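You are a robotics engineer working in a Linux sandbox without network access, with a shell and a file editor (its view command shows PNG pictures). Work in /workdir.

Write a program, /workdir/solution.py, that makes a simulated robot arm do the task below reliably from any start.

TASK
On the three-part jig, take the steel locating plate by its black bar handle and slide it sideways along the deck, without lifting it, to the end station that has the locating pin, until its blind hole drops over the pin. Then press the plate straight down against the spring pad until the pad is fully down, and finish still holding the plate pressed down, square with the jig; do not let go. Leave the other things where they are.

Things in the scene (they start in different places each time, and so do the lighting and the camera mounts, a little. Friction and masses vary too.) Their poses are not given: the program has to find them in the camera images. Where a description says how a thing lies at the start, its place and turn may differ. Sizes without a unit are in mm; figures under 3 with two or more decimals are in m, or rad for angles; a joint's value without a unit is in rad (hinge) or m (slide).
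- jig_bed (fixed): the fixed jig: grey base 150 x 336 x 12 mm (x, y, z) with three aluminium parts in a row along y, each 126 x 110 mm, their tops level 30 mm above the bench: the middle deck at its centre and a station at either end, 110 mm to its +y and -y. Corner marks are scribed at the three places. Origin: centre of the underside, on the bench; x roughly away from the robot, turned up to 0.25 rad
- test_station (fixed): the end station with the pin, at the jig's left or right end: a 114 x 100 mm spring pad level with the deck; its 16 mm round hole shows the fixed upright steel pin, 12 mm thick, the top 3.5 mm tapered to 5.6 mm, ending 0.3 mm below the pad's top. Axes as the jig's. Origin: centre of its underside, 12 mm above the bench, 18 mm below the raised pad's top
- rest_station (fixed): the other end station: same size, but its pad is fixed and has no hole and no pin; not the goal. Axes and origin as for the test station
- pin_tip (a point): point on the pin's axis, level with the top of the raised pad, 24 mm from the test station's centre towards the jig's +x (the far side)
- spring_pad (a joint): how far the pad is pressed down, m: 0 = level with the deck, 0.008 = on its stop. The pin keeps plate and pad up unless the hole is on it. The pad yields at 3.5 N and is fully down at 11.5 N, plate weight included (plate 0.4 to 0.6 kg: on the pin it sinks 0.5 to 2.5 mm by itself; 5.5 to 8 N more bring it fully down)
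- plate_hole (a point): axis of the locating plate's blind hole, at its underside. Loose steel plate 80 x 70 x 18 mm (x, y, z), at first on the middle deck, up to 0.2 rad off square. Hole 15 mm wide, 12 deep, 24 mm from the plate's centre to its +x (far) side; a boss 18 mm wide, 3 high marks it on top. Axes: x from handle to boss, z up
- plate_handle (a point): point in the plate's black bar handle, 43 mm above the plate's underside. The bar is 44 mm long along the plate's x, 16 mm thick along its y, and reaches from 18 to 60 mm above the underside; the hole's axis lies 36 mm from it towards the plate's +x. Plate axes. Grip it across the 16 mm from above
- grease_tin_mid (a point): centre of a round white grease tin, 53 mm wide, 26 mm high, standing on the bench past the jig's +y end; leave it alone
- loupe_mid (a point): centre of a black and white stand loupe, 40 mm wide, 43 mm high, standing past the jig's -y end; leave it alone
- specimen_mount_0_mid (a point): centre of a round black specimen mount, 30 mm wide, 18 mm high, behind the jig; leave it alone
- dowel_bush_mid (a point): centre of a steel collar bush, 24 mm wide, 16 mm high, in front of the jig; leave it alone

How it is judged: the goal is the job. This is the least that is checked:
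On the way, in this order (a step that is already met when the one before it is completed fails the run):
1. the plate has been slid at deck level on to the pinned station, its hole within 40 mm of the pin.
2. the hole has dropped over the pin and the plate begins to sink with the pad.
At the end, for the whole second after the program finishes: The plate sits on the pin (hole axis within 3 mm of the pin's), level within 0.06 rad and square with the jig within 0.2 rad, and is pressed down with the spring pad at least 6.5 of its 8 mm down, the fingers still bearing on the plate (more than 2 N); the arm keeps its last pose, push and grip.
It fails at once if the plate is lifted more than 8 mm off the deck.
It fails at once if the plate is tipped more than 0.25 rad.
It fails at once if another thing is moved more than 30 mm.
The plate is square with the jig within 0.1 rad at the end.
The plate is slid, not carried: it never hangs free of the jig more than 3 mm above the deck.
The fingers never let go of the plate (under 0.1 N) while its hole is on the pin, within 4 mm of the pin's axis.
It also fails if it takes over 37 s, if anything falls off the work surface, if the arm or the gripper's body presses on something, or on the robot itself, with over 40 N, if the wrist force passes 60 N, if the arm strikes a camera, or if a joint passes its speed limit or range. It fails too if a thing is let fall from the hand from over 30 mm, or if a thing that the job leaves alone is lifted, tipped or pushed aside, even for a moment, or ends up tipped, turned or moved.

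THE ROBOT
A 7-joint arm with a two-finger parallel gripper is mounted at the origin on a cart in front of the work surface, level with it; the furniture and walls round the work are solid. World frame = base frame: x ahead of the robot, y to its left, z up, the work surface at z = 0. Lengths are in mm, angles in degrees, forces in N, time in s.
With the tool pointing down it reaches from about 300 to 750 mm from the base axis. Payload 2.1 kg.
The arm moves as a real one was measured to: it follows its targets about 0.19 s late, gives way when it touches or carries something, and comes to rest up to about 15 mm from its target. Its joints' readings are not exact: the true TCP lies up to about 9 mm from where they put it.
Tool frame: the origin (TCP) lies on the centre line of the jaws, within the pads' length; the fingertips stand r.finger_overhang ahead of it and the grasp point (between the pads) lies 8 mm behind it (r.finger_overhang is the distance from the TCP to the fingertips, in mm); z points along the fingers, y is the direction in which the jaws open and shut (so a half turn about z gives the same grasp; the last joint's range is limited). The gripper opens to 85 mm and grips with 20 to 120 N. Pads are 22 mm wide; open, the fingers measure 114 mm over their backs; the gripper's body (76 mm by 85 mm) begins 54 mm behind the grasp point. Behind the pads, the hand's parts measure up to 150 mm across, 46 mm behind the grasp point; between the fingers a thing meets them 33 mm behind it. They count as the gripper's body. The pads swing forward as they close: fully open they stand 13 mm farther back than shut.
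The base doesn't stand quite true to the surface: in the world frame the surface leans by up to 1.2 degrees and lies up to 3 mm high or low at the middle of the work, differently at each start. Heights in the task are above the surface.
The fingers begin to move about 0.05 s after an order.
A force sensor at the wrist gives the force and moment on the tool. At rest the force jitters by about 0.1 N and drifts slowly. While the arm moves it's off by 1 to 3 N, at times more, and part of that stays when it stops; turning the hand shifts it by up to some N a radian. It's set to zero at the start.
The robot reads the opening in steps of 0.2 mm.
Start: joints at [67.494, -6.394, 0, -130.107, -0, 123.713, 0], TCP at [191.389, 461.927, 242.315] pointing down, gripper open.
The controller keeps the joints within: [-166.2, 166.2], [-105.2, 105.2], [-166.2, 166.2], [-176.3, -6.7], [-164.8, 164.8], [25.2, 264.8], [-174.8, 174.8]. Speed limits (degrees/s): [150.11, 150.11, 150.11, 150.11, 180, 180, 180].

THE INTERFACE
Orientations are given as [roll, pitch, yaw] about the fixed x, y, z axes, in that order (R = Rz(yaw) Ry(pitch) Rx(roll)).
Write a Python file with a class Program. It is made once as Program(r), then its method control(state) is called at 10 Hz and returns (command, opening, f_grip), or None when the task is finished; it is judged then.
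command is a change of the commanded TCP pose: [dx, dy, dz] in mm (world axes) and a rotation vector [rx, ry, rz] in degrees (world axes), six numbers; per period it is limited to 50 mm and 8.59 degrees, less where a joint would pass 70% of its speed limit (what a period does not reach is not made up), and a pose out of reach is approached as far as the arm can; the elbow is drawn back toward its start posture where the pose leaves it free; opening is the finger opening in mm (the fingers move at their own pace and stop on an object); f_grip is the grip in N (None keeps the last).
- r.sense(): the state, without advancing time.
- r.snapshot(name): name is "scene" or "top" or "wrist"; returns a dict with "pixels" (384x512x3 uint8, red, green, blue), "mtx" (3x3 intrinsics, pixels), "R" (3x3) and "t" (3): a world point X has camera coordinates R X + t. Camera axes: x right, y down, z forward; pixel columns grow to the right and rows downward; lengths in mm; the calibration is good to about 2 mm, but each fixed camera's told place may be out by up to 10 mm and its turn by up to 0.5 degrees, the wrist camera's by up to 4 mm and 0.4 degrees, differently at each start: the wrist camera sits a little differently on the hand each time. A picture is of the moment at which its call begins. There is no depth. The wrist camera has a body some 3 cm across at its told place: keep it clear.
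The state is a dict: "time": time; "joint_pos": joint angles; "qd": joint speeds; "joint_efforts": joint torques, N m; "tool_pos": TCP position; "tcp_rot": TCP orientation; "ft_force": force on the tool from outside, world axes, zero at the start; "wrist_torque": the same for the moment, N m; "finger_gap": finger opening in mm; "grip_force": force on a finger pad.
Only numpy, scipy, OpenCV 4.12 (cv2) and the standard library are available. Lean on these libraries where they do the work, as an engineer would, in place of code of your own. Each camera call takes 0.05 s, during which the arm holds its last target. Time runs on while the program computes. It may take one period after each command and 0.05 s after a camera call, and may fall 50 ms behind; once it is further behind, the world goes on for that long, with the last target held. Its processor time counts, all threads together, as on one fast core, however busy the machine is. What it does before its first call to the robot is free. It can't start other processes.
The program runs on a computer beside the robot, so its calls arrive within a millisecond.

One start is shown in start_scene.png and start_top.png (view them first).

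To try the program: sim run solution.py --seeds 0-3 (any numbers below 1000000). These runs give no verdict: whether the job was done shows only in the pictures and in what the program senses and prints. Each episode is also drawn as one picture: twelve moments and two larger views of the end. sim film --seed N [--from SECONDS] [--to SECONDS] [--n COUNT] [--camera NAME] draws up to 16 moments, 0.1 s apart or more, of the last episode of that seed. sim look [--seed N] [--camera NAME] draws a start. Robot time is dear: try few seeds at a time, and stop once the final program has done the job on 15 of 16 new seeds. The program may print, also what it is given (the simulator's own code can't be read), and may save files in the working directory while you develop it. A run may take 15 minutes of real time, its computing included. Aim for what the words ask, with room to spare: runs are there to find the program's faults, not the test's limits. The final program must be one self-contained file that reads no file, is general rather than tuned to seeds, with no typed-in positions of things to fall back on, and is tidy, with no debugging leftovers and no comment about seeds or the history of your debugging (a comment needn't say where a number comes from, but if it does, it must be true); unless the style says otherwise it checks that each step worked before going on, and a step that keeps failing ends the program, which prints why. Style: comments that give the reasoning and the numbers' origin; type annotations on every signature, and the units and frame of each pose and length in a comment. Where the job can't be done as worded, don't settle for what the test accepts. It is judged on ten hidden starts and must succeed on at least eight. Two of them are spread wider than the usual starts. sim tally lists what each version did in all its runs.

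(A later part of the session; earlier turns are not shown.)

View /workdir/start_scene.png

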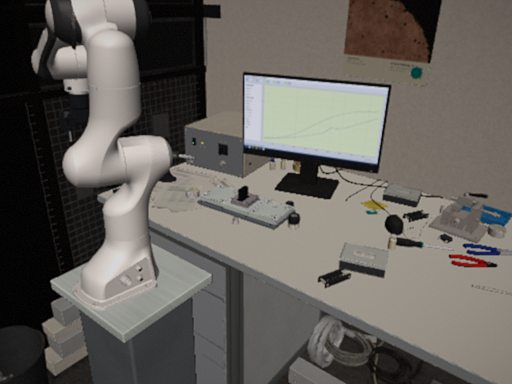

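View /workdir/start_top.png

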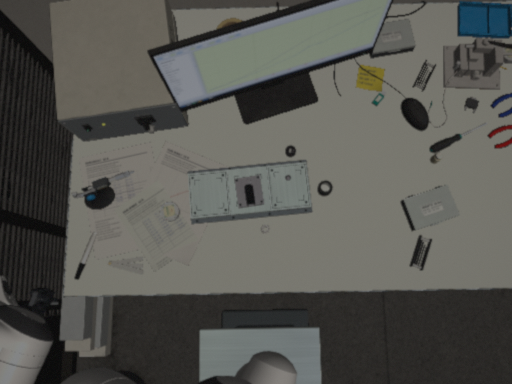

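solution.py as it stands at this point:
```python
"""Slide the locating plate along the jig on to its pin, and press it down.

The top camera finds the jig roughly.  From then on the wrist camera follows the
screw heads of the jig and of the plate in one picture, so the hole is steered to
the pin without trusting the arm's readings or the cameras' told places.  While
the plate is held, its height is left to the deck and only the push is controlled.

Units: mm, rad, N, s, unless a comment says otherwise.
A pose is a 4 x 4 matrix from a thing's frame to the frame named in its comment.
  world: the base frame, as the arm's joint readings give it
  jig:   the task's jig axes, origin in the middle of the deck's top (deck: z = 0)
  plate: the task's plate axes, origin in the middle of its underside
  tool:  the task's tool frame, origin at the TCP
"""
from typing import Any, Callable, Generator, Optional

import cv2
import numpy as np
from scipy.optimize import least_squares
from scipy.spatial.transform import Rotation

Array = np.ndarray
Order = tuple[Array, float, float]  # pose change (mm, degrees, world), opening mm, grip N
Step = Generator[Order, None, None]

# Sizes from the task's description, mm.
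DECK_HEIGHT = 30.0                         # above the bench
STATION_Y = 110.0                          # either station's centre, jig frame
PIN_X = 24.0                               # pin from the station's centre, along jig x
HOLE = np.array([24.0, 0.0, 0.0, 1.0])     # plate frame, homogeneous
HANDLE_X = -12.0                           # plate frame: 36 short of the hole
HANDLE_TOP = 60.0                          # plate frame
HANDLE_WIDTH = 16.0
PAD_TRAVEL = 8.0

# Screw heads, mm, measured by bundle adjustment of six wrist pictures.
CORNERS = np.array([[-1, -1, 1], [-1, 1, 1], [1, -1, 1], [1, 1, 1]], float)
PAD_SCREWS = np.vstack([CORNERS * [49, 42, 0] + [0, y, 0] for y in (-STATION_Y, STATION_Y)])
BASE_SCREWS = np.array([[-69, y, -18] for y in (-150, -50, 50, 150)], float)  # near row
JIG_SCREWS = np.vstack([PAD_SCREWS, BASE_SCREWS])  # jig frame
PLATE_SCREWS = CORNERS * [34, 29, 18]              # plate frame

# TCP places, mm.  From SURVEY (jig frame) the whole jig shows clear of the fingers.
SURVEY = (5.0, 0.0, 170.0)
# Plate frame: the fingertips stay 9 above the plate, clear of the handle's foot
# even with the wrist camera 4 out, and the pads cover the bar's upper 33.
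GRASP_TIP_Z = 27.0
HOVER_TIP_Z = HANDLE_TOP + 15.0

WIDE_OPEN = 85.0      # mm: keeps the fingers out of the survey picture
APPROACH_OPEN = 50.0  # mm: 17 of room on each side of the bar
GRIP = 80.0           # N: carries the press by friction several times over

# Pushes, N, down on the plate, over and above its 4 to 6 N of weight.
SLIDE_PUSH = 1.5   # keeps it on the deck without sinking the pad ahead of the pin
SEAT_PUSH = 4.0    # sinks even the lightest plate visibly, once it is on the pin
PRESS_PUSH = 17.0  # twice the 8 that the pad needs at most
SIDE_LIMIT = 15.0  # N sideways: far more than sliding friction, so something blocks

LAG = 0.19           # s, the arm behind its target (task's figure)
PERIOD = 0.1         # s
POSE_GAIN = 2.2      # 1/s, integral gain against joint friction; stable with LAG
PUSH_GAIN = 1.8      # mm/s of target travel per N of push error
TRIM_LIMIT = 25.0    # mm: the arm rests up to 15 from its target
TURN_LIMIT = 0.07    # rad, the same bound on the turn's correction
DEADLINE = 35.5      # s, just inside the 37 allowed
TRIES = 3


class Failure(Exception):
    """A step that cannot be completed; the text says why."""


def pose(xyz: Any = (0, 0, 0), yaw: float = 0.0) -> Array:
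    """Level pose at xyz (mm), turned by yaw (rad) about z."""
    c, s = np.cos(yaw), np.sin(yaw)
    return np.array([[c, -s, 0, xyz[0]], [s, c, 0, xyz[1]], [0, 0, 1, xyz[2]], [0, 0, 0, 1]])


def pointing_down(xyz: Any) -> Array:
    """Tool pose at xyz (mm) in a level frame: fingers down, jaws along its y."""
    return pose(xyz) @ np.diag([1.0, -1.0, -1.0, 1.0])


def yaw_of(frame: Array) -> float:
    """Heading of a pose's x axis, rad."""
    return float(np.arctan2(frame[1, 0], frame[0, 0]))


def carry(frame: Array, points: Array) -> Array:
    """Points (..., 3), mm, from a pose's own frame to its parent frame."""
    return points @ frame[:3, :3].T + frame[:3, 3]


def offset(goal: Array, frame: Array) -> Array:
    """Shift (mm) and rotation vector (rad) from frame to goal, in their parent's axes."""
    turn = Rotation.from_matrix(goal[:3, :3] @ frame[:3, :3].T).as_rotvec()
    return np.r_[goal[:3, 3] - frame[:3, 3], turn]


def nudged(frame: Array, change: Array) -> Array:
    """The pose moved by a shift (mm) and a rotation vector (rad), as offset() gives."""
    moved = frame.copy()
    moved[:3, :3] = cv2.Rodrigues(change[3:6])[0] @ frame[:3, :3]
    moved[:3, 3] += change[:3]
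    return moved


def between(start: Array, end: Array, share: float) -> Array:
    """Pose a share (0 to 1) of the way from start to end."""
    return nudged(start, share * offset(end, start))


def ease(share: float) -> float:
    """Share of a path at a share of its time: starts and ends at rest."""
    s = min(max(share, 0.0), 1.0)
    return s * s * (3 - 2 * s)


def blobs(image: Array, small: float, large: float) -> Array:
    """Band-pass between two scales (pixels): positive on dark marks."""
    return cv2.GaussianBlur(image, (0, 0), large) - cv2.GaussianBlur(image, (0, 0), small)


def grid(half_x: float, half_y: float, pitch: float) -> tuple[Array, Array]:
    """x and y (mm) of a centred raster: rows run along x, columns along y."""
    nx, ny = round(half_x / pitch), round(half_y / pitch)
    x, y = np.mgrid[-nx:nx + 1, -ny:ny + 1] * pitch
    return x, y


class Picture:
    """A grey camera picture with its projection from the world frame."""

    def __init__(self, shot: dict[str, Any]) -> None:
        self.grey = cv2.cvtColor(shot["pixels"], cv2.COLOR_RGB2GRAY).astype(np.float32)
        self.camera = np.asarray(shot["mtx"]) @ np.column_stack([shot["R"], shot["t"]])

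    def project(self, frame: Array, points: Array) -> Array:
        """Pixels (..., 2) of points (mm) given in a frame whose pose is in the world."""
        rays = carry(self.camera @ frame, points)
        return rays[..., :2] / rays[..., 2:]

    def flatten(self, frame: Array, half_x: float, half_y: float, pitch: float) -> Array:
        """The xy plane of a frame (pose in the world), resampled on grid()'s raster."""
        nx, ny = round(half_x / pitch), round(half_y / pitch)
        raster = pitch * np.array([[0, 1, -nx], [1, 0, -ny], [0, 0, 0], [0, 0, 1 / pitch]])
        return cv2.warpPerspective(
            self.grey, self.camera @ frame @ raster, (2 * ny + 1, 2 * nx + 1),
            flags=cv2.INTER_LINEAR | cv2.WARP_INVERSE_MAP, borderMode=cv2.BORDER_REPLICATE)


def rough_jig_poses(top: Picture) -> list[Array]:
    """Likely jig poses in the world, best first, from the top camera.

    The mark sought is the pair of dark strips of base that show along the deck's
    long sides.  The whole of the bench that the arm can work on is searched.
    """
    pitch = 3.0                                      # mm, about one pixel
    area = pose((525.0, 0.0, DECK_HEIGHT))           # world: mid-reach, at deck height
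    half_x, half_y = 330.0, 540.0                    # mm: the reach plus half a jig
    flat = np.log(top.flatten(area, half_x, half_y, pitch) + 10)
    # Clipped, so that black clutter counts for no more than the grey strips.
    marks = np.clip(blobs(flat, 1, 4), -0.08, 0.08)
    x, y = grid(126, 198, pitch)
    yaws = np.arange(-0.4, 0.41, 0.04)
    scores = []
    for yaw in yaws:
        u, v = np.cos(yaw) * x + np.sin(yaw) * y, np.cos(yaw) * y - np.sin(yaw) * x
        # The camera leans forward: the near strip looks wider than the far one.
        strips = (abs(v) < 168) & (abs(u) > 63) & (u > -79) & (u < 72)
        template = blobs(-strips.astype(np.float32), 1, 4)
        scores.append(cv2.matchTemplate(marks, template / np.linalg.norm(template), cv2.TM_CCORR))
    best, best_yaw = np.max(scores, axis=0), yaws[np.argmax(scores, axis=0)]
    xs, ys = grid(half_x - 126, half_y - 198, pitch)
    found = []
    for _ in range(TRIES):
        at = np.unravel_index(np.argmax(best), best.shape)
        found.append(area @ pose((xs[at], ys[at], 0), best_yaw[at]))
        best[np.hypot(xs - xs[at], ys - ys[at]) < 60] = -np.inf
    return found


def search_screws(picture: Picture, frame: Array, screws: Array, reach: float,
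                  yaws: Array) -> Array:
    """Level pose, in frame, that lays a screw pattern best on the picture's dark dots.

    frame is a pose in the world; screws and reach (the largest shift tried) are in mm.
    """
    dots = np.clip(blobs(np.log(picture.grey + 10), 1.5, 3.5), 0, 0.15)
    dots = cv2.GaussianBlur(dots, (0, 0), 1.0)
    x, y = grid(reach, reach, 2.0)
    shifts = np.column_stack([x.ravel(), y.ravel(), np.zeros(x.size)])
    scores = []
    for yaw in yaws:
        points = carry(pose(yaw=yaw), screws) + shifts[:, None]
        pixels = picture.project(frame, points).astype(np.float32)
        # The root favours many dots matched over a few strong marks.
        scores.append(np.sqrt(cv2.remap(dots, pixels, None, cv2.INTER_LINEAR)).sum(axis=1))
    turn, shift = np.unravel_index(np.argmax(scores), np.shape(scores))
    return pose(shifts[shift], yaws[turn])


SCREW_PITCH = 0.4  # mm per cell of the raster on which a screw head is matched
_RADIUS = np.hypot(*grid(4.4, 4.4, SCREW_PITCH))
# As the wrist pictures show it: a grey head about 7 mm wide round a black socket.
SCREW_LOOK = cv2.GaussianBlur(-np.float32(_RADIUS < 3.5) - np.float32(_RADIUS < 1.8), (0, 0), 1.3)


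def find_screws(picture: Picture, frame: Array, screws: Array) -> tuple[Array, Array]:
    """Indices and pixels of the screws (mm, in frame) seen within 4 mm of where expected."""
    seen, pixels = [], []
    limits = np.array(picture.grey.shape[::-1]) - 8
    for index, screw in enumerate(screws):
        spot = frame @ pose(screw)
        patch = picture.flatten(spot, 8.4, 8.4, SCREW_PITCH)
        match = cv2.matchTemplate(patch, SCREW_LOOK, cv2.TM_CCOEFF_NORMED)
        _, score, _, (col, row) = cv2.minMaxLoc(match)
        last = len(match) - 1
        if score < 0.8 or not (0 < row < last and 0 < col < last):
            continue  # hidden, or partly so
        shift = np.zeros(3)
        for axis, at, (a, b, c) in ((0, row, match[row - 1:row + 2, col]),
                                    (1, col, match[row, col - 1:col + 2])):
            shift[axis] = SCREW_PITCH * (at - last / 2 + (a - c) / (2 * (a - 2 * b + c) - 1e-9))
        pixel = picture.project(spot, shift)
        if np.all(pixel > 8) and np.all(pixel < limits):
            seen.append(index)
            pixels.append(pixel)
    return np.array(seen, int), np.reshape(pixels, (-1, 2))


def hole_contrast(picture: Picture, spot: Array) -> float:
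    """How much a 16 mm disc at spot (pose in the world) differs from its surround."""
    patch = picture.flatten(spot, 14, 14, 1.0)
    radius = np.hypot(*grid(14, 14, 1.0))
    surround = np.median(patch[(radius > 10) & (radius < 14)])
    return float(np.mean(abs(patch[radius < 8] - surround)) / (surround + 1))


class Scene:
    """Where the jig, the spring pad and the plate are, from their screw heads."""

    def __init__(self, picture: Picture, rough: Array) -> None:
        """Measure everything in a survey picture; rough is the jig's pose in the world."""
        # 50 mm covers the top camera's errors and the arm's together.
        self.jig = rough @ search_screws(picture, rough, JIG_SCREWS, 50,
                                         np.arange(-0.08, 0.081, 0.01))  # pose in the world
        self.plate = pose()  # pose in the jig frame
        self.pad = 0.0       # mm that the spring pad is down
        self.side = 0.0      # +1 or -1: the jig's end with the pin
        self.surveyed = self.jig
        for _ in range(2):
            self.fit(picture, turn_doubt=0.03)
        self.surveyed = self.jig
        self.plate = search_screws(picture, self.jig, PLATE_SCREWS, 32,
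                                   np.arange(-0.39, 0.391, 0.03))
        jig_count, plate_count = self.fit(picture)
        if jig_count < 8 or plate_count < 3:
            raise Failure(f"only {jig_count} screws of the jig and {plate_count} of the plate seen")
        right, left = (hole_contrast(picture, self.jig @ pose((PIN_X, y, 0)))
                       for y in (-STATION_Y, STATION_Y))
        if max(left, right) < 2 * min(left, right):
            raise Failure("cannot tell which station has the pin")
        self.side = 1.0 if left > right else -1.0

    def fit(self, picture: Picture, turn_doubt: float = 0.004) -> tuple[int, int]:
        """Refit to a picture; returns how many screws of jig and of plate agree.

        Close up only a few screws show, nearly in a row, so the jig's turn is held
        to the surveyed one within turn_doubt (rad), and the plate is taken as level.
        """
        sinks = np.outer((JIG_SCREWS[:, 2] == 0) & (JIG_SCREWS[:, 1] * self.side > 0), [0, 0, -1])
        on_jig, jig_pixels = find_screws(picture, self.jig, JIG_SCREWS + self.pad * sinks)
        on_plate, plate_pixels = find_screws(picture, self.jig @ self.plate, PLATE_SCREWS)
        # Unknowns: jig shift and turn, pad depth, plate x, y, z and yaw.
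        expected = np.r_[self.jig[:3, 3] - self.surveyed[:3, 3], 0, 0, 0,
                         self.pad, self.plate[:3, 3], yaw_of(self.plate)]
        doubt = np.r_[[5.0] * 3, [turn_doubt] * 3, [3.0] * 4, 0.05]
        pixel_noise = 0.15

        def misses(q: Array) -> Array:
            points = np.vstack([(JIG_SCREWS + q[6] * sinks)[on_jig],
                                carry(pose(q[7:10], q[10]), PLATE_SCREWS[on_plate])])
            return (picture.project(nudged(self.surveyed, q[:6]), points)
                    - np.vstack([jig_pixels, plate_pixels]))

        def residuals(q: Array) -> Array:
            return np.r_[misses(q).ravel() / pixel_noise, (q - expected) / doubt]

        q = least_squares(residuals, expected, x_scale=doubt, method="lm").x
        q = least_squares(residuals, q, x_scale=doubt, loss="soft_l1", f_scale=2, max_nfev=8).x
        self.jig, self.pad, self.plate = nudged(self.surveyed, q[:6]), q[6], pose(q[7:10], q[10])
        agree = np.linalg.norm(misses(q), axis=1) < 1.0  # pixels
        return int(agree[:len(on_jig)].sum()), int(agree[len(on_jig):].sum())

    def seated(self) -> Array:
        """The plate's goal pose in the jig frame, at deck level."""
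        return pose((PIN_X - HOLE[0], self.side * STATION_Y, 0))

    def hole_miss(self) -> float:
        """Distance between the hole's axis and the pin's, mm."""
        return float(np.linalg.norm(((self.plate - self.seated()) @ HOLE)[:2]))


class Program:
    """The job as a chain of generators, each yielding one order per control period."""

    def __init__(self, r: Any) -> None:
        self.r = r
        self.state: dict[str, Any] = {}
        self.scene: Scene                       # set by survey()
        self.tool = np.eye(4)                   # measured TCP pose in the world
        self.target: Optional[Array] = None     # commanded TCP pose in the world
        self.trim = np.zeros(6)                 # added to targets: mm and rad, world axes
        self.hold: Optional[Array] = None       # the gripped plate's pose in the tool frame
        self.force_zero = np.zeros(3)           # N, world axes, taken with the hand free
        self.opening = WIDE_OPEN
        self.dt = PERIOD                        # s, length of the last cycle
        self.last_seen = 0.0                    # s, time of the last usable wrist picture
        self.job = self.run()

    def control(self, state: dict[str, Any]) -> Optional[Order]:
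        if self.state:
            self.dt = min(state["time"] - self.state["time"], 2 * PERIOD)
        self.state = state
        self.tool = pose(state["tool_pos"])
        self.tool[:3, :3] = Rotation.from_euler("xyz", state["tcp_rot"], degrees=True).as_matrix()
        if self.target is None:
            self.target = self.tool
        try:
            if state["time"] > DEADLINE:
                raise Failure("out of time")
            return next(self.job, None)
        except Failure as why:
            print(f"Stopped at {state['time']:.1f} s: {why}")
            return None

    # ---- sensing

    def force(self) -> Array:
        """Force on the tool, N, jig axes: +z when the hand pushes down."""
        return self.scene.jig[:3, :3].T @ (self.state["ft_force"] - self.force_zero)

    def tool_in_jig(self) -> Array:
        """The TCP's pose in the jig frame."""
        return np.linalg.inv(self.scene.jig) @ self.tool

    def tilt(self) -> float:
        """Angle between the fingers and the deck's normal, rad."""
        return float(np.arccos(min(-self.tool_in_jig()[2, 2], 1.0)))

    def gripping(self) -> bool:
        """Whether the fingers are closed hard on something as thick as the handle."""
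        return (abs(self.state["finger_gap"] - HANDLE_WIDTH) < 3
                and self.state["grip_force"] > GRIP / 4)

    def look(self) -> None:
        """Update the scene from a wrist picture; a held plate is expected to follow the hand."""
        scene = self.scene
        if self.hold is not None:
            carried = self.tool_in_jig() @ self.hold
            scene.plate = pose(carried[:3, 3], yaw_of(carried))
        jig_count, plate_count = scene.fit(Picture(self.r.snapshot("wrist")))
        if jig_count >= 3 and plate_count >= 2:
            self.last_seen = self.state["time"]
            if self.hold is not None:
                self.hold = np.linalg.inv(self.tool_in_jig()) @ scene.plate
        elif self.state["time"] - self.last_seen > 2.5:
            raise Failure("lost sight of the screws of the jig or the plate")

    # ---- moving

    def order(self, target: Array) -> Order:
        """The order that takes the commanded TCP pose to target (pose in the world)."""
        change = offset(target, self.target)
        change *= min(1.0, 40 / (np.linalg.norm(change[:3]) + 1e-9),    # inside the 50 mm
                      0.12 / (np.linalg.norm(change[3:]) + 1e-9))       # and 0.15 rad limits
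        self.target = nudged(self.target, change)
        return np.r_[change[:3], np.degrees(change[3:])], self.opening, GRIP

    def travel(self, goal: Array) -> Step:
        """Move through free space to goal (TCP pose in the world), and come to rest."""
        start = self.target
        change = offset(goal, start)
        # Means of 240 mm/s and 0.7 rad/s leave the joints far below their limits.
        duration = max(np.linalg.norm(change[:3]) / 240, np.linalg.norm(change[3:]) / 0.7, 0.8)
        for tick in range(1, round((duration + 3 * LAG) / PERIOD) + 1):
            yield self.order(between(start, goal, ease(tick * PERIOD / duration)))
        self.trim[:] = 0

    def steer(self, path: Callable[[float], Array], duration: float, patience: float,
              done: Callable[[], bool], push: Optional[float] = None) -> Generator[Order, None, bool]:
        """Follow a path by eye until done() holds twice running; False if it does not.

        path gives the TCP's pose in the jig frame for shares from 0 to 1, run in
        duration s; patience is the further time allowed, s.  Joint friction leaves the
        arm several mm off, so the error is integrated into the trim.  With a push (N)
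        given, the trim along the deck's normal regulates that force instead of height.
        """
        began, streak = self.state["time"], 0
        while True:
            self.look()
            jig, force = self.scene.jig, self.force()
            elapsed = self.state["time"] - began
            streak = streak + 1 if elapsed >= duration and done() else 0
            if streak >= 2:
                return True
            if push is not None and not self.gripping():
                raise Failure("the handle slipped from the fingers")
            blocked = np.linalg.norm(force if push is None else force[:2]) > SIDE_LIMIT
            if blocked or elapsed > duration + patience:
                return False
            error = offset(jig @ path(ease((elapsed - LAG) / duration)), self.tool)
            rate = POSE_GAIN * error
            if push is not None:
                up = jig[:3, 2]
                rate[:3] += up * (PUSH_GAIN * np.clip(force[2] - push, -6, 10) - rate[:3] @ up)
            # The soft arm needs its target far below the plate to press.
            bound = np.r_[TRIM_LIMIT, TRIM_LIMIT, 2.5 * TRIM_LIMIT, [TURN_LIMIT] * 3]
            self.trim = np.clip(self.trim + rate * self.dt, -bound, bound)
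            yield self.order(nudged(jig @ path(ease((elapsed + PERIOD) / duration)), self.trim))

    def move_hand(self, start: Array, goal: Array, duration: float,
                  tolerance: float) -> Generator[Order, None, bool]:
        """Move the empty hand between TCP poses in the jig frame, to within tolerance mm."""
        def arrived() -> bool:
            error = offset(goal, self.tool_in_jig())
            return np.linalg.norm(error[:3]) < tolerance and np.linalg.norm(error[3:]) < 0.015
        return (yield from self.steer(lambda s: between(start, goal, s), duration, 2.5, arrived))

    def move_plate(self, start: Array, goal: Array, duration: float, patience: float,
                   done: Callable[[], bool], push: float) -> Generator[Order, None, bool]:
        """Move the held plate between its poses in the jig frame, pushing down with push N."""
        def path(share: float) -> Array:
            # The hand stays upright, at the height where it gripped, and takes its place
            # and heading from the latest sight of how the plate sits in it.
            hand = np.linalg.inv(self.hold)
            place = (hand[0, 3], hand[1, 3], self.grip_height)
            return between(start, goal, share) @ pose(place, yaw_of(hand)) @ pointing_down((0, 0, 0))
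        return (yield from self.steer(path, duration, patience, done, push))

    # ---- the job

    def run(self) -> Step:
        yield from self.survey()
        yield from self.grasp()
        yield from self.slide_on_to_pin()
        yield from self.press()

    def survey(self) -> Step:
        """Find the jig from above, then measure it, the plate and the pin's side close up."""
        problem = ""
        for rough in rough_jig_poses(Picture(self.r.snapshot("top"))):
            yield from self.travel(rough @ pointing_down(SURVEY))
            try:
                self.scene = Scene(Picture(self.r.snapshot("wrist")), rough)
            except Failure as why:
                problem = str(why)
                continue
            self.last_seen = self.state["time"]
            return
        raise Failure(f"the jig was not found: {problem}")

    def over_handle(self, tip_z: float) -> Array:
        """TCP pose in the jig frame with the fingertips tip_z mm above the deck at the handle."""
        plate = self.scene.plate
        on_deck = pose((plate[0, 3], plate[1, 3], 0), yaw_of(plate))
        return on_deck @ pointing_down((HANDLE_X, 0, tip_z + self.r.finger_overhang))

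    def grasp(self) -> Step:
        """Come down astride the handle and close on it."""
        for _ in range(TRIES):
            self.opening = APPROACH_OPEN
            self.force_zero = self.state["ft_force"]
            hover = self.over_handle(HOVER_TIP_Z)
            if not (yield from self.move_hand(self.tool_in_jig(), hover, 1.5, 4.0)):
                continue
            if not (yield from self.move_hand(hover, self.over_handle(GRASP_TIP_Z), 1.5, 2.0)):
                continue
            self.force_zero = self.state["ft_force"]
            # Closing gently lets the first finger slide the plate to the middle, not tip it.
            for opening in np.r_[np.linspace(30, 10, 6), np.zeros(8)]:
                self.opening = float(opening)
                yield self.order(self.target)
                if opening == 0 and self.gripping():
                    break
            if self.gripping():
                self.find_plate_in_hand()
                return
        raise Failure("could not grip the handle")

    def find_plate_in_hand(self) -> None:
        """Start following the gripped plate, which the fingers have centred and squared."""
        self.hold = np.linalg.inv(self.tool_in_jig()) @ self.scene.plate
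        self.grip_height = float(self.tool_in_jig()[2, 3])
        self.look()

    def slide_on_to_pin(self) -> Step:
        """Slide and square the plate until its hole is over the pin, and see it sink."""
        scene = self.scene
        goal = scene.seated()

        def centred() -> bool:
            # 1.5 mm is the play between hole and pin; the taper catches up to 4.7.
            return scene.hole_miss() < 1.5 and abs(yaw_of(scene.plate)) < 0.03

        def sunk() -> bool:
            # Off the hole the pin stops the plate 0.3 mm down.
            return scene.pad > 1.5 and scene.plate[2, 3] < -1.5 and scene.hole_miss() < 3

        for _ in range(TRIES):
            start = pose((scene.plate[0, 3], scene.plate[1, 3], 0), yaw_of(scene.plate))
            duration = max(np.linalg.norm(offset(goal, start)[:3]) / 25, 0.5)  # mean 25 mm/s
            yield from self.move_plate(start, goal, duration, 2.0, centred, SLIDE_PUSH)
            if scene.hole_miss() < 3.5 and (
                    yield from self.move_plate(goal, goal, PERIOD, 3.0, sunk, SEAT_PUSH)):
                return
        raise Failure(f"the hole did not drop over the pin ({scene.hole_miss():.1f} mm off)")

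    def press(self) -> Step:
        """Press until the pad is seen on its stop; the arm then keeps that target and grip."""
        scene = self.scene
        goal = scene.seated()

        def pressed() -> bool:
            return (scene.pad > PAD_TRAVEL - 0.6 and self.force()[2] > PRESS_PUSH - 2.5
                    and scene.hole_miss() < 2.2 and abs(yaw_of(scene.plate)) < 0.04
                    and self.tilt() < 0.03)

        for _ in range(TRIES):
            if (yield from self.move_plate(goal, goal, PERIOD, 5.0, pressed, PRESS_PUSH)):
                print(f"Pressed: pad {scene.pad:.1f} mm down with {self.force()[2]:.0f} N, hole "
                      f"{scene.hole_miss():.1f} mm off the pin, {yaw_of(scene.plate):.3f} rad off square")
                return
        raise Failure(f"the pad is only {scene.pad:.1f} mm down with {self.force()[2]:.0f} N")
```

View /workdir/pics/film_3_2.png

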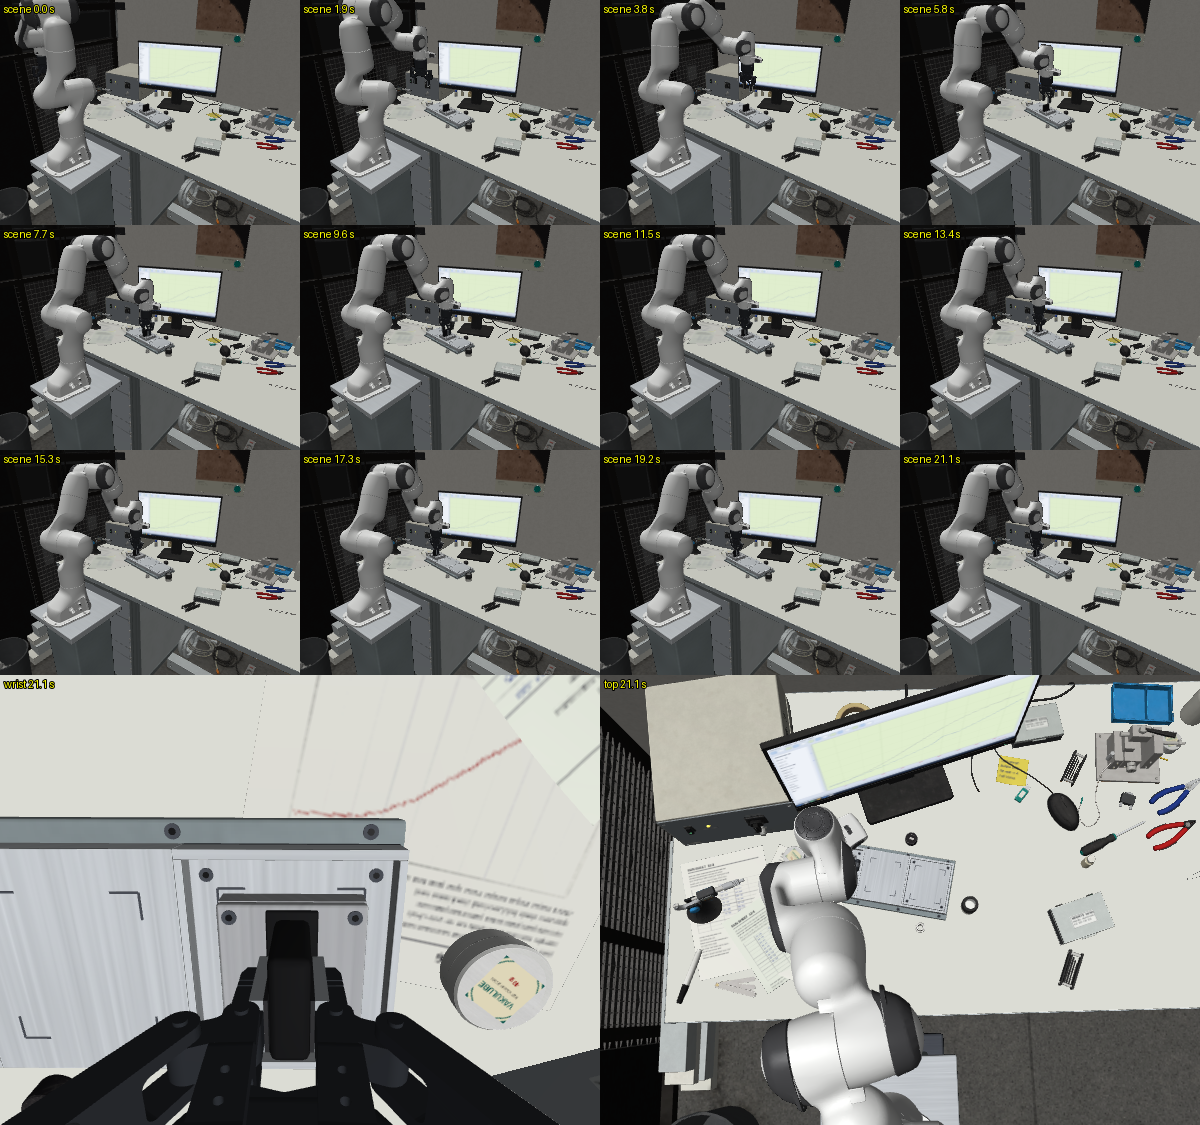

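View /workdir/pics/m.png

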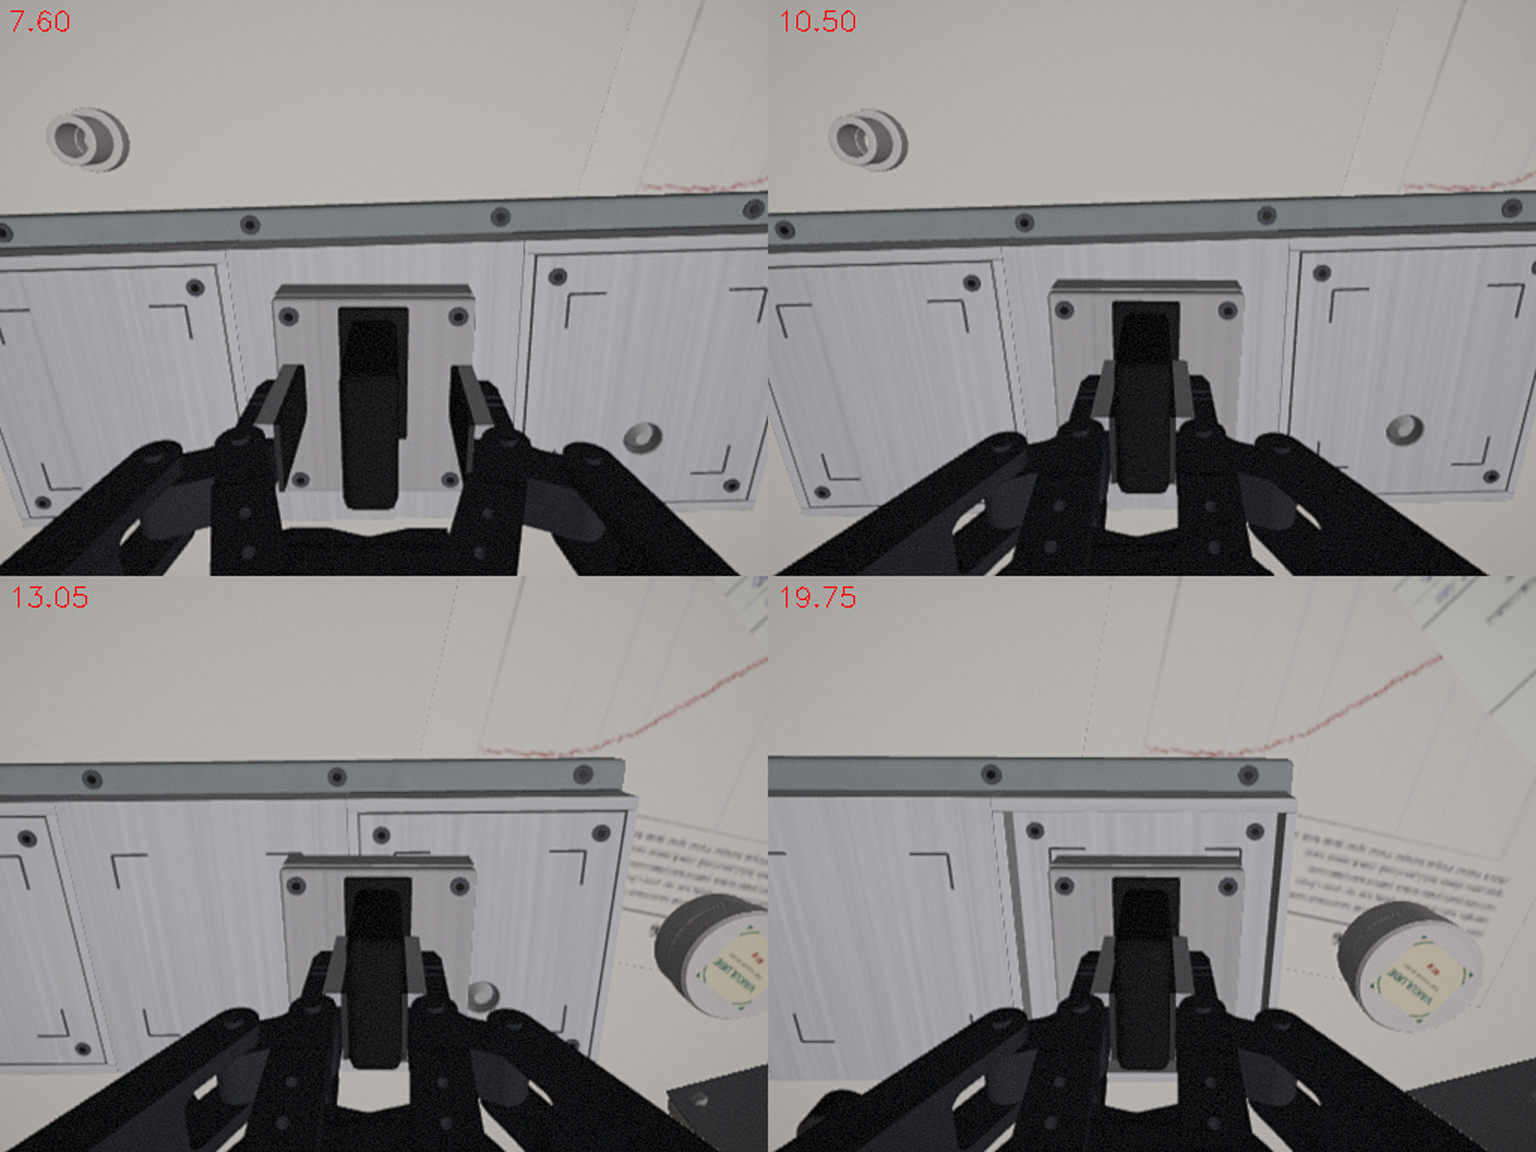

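```bash
cd /workdir; python3 - <<'E'
s=open('solution.py').read()
def rep(a,b):
    global s
    assert s.count(a)==1,a
    s=s.replace(a,b)
rep("SURVEY = (5.0, 0.0, 170.0)","SURVEY = (-5.0, 0.0, 170.0)")
rep("SLIDE_PUSH = 1.5 ","SLIDE_PUSH = 2.5 ")
rep("""SIDE_LIMIT = 15.0  # N sideways: far more than sliding friction, so something blocks
""","""# Forces, N, that mean something is in the way; the sensor is out by up to 3 in motion.
BUMP_LIMIT = 8.0   # on the empty hand
SIDE_LIMIT = 15.0  # sideways on the held plate, which slides with about 2
""")
rep("""POSE_GAIN = 2.2      # 1/s, integral gain against joint friction; stable with LAG
PUSH_GAIN = 1.8      # mm/s of target travel per N of push error
""","""CYCLE = 0.15         # s, a period and a camera call
GIVE = 1.1           # mm per N: the arm's give, measured pressing on the pad's stop
# PI gains for a plant that is little more than a delay, here LAG + CYCLE.
GAIN_P = 0.35
GAIN_I = 1.7         # 1/s
""")
rep('''def find_screws(picture: Picture, frame: Array, screws: Array) -> tuple[Array, Array]:
    """Indices and pixels of the screws (mm, in frame) seen within 4 mm of where expected."""
''','''def find_screws(picture: Picture, frame: Array, screws: Array,
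                reach: float) -> tuple[Array, Array]:
    """Indices and pixels of the screws seen within reach mm of where they are expected.

    frame is a pose in the world; screws are points in it, mm.
    """
''')
rep("picture.flatten(spot, 8.4, 8.4, SCREW_PITCH)","picture.flatten(spot, SCREW_HALF + reach, SCREW_HALF + reach, SCREW_PITCH)")
rep("_RADIUS = np.hypot(*grid(4.4, 4.4, SCREW_PITCH))","SCREW_HALF = 4.4   # mm, half the template: short of the nearest edge, 6 from a screw\n_RADIUS = np.hypot(*grid(SCREW_HALF, SCREW_HALF, SCREW_PITCH))")
rep('''    def fit(self, picture: Picture, turn_doubt: float = 0.004) -> tuple[int, int]:''','''    def fit(self, picture: Picture, plate_reach: float = 4.0,
            turn_doubt: float = 0.004) -> tuple[int, int]:''')
rep('''        Close up only a few screws show, nearly in a row, so the jig's turn is held
        to the surveyed one within turn_doubt (rad), and the plate is taken as level.
''','''        The plate is sought within plate_reach mm of its last pose.  Close up only a few
        screws show, nearly in a row, so the jig's turn is held to the surveyed one
        within turn_doubt (rad), and the plate is taken as level.
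''')
rep("JIG_SCREWS + self.pad * sinks)","JIG_SCREWS + self.pad * sinks, 4.0)")
rep("on_plate, plate_pixels = find_screws(picture, self.jig @ self.plate, PLATE_SCREWS)","on_plate, plate_pixels = find_screws(picture, self.jig @ self.plate, PLATE_SCREWS,\n                                             plate_reach)")
rep("""        self.force_zero = np.zeros(3) ""","""        self.grip_height = 0.0                  # mm, TCP above the deck when it gripped
        self.force_zero = np.zeros(3) """)
a=s.index("    def look(self)");b=s.index("    # ---- moving")
s=s[:a]+'''    def look(self) -> None:
        """Update the scene from a wrist picture; a held plate is expected to follow the hand."""
        scene = self.scene
        if self.hold is not None:
            carried = self.tool_in_jig() @ self.hold
            scene.plate = pose(carried[:3, 3], yaw_of(carried))
            scene.pad = max(0.0, -carried[2, 3])
        # Closing fingers shift the plate by the camera's and the arm's error together.
        reach = 10.0 if self.hold is None else 4.0
        jig_count, plate_count = scene.fit(Picture(self.r.snapshot("wrist")), reach)
        if jig_count >= 3 and plate_count >= 2:
            self.last_seen = self.state["time"]
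            if self.hold is not None:
                self.note_hold()
        elif self.state["time"] - self.last_seen > 2.5:
            raise Failure("lost sight of the screws of the jig or the plate")

    def note_hold(self) -> None:
        """Record how the plate, as last seen, sits in the hand."""
        self.hold = np.linalg.inv(self.tool_in_jig()) @ self.scene.plate

'''+s[b:]
a=s.index("    def steer(");b=s.index("    def move_plate(")
s=s[:a]+'''    def steer(self, path: Callable[[float], Array], duration: float, patience: float,
              done: Callable[[], bool], push: Optional[float] = None) -> Attempt:
        """Follow a path by eye until done() holds twice running; False if it does not.

        path gives the TCP's pose in the jig frame for shares from 0 to 1, run in
        duration s; patience is the further time allowed, s.  Joint friction leaves the
        arm several mm off, so the error is integrated into the trim.  With a push (N)
        given, the trim along the deck's normal regulates that force instead of height.
        """
        began, streak = self.state["time"], 0
        # The soft arm needs its target far below the plate to press.
        bound = np.r_[TRIM_LIMIT, TRIM_LIMIT, TRIM_LIMIT + 2 * PRESS_PUSH * GIVE, [TURN_LIMIT] * 3]
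        while True:
            self.look()
            jig, force = self.scene.jig, self.force()
            elapsed = self.state["time"] - began
            error = offset(jig @ path(ease((elapsed - LAG) / duration)), self.tool)
            if push is None:
                blocked = np.linalg.norm(force) > BUMP_LIMIT
            else:
                if not self.gripping():
                    raise Failure("the handle slipped from the fingers")
                blocked = np.linalg.norm(force[:2]) > SIDE_LIMIT
                up = jig[:3, 2]
                # A shortfall counts up to 6 N, which holds the descent to about 11 mm/s.
                error[:3] += up * (GIVE * max(force[2] - push, -6.0) - error[:3] @ up)
            self.trim = np.clip(self.trim + GAIN_I * self.dt * error, -bound, bound)
            ahead = jig @ path(ease((elapsed + CYCLE) / duration))
            streak = streak + 1 if elapsed >= duration and done() else 0
            yield self.order(nudged(ahead, self.trim + GAIN_P * error))
            if streak >= 2:
                return True
            if blocked or elapsed > duration + patience:
                return False

    def ease_off(self) -> Step:
        """Take the sideways strain off the held plate, keeping the push."""
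        relaxed = self.target.copy()
        relaxed[:2, 3] = self.tool[:2, 3]
        self.trim[:2] = 0
        for _ in range(round(3 * LAG / PERIOD)):
            yield self.order(relaxed)

    def move_hand(self, start: Array, goal: Array, duration: float, room: Any) -> Attempt:
        """Move the empty hand between TCP poses in the jig frame, in duration s.

        room is the error accepted along the jig's x, y and z, mm.
        """
        def arrived() -> bool:
            error = offset(goal, self.tool_in_jig())
            return bool(np.all(abs(error[:3]) < room) and np.linalg.norm(error[3:]) < 0.02)
        return (yield from self.steer(lambda s: between(start, goal, s), duration, 2.5, arrived))

'''+s[b:]
rep("""                   done: Callable[[], bool], push: float) -> Generator[Order, None, bool]:
        \"\"\"Move the held plate between its poses in the jig frame, pushing down with push N.\"\"\"""","""                   done: Callable[[], bool], push: float) -> Attempt:
        \"\"\"Move the held plate between its poses in the jig frame; the rest is as for steer().\"\"\"""")
rep("""            return between(start, goal, share) @ pose(place, yaw_of(hand)) @ pointing_down((0, 0, 0))
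""","""            return between(start, goal, share) @ pointing_down(place, yaw_of(hand))
""")
rep('''def pointing_down(xyz: Any) -> Array:
    """Tool pose at xyz (mm) in a level frame: fingers down, jaws along its y."""
    return pose(xyz) @''','''def pointing_down(xyz: Any, yaw: float = 0.0) -> Array:
    """Tool pose at xyz (mm) in a level frame: fingers down, jaws yaw (rad) off its y."""
    return pose(xyz, yaw) @''')
rep("Step = Generator[Order, None, None]\n","Step = Generator[Order, None, None]\nAttempt = Generator[Order, None, bool]  # a step that reports whether it worked\n")
rep('''    def seated(self)''','''    def on_deck(self) -> Array:
        """The plate's present pose in the jig frame, put at deck level."""
        return pose((self.plate[0, 3], self.plate[1, 3], 0), yaw_of(self.plate))

    def seated(self)''')
a=s.index("    def over_handle(")
s=s[:a]+'''    def over_handle(self, tip_z: float) -> Array:
        """TCP pose in the jig frame with the fingertips tip_z mm above the deck at the handle."""
        return self.scene.on_deck() @ pointing_down((HANDLE_X, 0, tip_z + self.r.finger_overhang))

    def grasp(self) -> Step:
        """Come down astride the handle and close on it."""
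        self.force_zero = self.state["ft_force"]
        self.opening = APPROACH_OPEN
        for _ in range(TRIES):
            hover, grip = self.over_handle(HOVER_TIP_Z), self.over_handle(GRASP_TIP_Z)
            # The bar is long and the plate is measured again in the hand, so x has room.
            if ((yield from self.move_hand(self.tool_in_jig(), hover, 1.8, (6, 4, 8)))
                    and (yield from self.move_hand(hover, grip, 2.0, (4, 1.5, 2.5)))
                    and (yield from self.close())):
                self.look()
                self.note_hold()
                self.grip_height = float(self.tool_in_jig()[2, 3])
                return
            self.opening = APPROACH_OPEN
            for _ in range(5):  # the fingers must be clear before the hand rises
                yield self.order(self.target)
            yield from self.travel(self.scene.jig @ hover)
            self.last_seen = self.state["time"]
        raise Failure("could not grip the handle")

    def close(self) -> Attempt:
        """Close gently, so that the first finger slides the plate to the middle untipped."""
        self.force_zero = self.state["ft_force"]  # the last moment with the hand free
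        for opening in np.r_[np.linspace(30, 10, 6), np.zeros(8)]:
            self.opening = float(opening)
            yield self.order(self.target)
            if opening == 0 and self.gripping():
                return True
        return False

    def slide_on_to_pin(self) -> Step:
        """Slide and square the plate until its hole is over the pin, and see it sink."""
        scene = self.scene
        start, goal = scene.on_deck(), scene.seated()

        def bearing() -> bool:
            return bool(self.force()[2] > SLIDE_PUSH - 1)

        def sunk() -> bool:
            # Off the hole the pin stops the plate 0.3 mm down.
            return scene.pad > 1.5 and scene.plate[2, 3] < -1.5 and scene.hole_miss() < 3.5

        def arrived() -> bool:
            # 1.5 mm is the play between hole and pin; the taper catches up to 4.7.
            return (scene.hole_miss() < 1.5 or sunk()) and abs(yaw_of(scene.plate)) < 0.03

        # Bear down first: joint friction varies the push by some N once the arm moves.
        if not (yield from self.move_plate(start, start, PERIOD, 5.0, bearing, SLIDE_PUSH)):
            raise Failure("the deck was not felt under the plate")
        for attempt in range(TRIES):
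            start = scene.on_deck()
            duration = max(np.linalg.norm(offset(goal, start)[:3]) / 22, 0.5)  # mean 22 mm/s
            # A sunk pad would bare the pin to the plate's edge: a retry goes unloaded.
            push = SLIDE_PUSH if attempt == 0 else 0.0
            yield from self.move_plate(start, goal, duration, 2.0, arrived, push)
            if scene.hole_miss() < 3.5 and (
                    yield from self.move_plate(goal, goal, PERIOD, 3.0, sunk, SEAT_PUSH)):
                return
            yield from self.ease_off()
        raise Failure(f"the hole did not drop over the pin ({scene.hole_miss():.1f} mm off)")

    def press(self) -> Step:
        """Press until the pad is seen on its stop; the arm then keeps that target and grip."""
        scene = self.scene
        goal = scene.seated()

        def pressed() -> bool:
            # The limits are well inside the task's 3 mm, 0.1 rad square and 0.06 rad level.
            return (scene.pad > PAD_TRAVEL - 0.6 and self.force()[2] > PRESS_PUSH - 2.5
                    and scene.hole_miss() < 2.2 and abs(yaw_of(scene.plate)) < 0.04
                    and self.tilt() < 0.03)

        def report() -> str:
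            return (f"pad {scene.pad:.1f} mm down with {self.force()[2]:.0f} N, hole "
                    f"{scene.hole_miss():.1f} mm off the pin, {yaw_of(scene.plate):.3f} rad "
                    f"off square, hand {self.tilt():.3f} rad off upright")

        for _ in range(TRIES):
            if (yield from self.move_plate(goal, goal, PERIOD, 5.0, pressed, PRESS_PUSH)):
                print(f"Done: {report()}")
                return
            yield from self.ease_off()
        raise Failure(f"the press did not finish: {report()}")
'''
open('solution.py','w').write(s)
E
cat > dev/sum.py <<'E'
import sys,pickle,numpy as np
from scipy.spatial.transform import Rotation as Rot
np.set_printoptions(precision=1,suppress=True,linewidth=250,floatmode='fixed')
for f in sys.argv[1:]:
    log,sh=pickle.load(open(f,'rb'));L=[d for d in log if 'jig' in d]
    if not L: print(f,'no scene');continue
    G=[d for d in L if d['hold'] is None];H=[d for d in L if d['hold'] is not None];S=[d for d in H if d['ph'].startswith('slide')]
    y=lambda p:np.arctan2(p[1,0],p[0,0])
    print(f[-13:-4],'jig',L[0]['jig'][:3,3],'%.2f'%y(L[0]['jig']),'pl',L[0]['plate'][:2,3],'%.2f'%y(L[0]['plate']),'side',L[0]['side'],'cnt0',L[0]['cnt'],'min',np.min([d['cnt'] for d in L],0),'zmin %.1f'%min(d['tj'][2,3] for d in G),end=' ')
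    if not H: print();continue
    print('shift',H[0]['plate'][:2,3]-L[0]['plate'][:2,3],'tg %.1f'%H[0]['st']['time'],'| slide Fz %.1f..%.1f Fxy %.1f lift %.1f tilt %.1f'%(min(d['F'][2] for d in S),max(d['F'][2] for d in S),max(np.hypot(*d['F'][:2]) for d in S),max(d['plate'][2,3] for d in S),max(np.degrees(np.arccos(-d['tj'][2,2])) for d in H)),'drop@%.1f'%next((d['miss'] for d in H if d['pad']>.8),-1),'slip %.1f'%np.linalg.norm(H[-1]['hold'][:3,3]-H[0]['hold'][:3,3]),'end F',H[-1]['F'],'z %.1f'%H[-1]['plate'][2,3],'t %.1f'%H[-1]['st']['time'])
E
cat solution.py dev/wrap.py > dev/t.py; sim run dev/t.py --seeds 3-6; python3 dev/sum.py $(ls -tr data/run_* | tail -4)
```

```text
seed 3: ran (18.3 s)
  peaks (forces smoothed over 0.04 s; joint_speed as a share of its limit): {'wrist_N': 17.83, 'joint_speed': 0.2}
  printed:
    Done: pad 8.0 mm down with 17 N, hole 1.6 mm off the pin, 0.001 rad off square, hand 0.001 rad off upright
    data/run_214374573.pkl
seed 4: ran (19.0 s)
  peaks (forces smoothed over 0.04 s; joint_speed as a share of its limit): {'wrist_N': 15.34, 'joint_speed': 0.2}
  printed:
    Done: pad 8.1 mm down with 15 N, hole 1.3 mm off the pin, -0.002 rad off square, hand 0.003 rad off upright
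    data/run_214377520.pkl
seed 5: ran (18.0 s)
  peaks (forces smoothed over 0.04 s; joint_speed as a share of its limit): {'wrist_N': 17.51, 'joint_speed': 0.21}
  printed:
    Done: pad 7.9 mm down with 17 N, hole 1.6 mm off the pin, -0.002 rad off square, hand 0.001 rad off upright
    data/run_214374619.pkl
seed 6: ran (19.35 s)
  peaks (forces smoothed over 0.04 s; joint_speed as a share of its limit): {'wrist_N': 16.7, 'joint_speed': 0.23}
  printed:
    Done: pad 7.8 mm down with 16 N, hole 1.5 mm off the pin, 0.000 rad off square, hand 0.005 rad off upright
    data/run_214378713.pkl
seed 3 drawn, picture: /workdir/pics/film_7_3.png
seed 4 drawn, picture: /workdir/pics/film_7_4.png
seed 5 drawn, picture: /workdir/pics/film_7_5.png
seed 6 drawn, picture: /workdir/pics/film_7_6.png
4 run
214374573 jig [523.8  25.9  28.9] 0.04 pl [ 0.4 -1.6] 0.10 side 1.0 cnt0 (12, 4) min [4 2] zmin 36.8 shift [0.3 0.9] tg 8.1 | slide Fz 0.3..4.8 Fxy 1.8 lift -0.0 tilt 0.6 drop@3.7 slip 0.3 end F [-4.1 -2.4 16.9] z -7.9 t 17.0
214374619 jig [474.1 101.5  28.7] -0.11 pl [-6.3 -1.6] 0.16 side 1.0 cnt0 (12, 4) min [4 2] zmin 36.9 shift [0.2 1.3] tg 7.8 | slide Fz -0.2..4.6 Fxy 1.7 lift 0.1 tilt 0.8 drop@3.3 slip 0.2 end F [-3.7 -2.8 16.8] z -7.9 t 16.7
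214377520 jig [567.7 -63.2  28.6] -0.20 pl [-0.6 -1.7] 0.19 side -1.0 cnt0 (12, 4) min [4 2] zmin 36.8 shift [0.1 0.8] tg 8.5 | slide Fz -0.6..4.4 Fxy 2.1 lift 0.1 tilt 0.3 drop@3.3 slip 0.3 end F [-3.0 -0.7 15.0] z -8.3 t 17.7
214378713 jig [482.8 -77.6  34.7] -0.06 pl [  8.4 -11.8] 0.13 side 1.0 cnt0 (12, 4) min [4 2] zmin 36.9 shift [0.5 1.7] tg 8.4 | slide Fz -0.7..4.9 Fxy 2.2 lift 0.1 tilt 0.4 drop@3.5 slip 0.3 end F [-3.6  0.3 15.6] z -7.8 t 18.1
```

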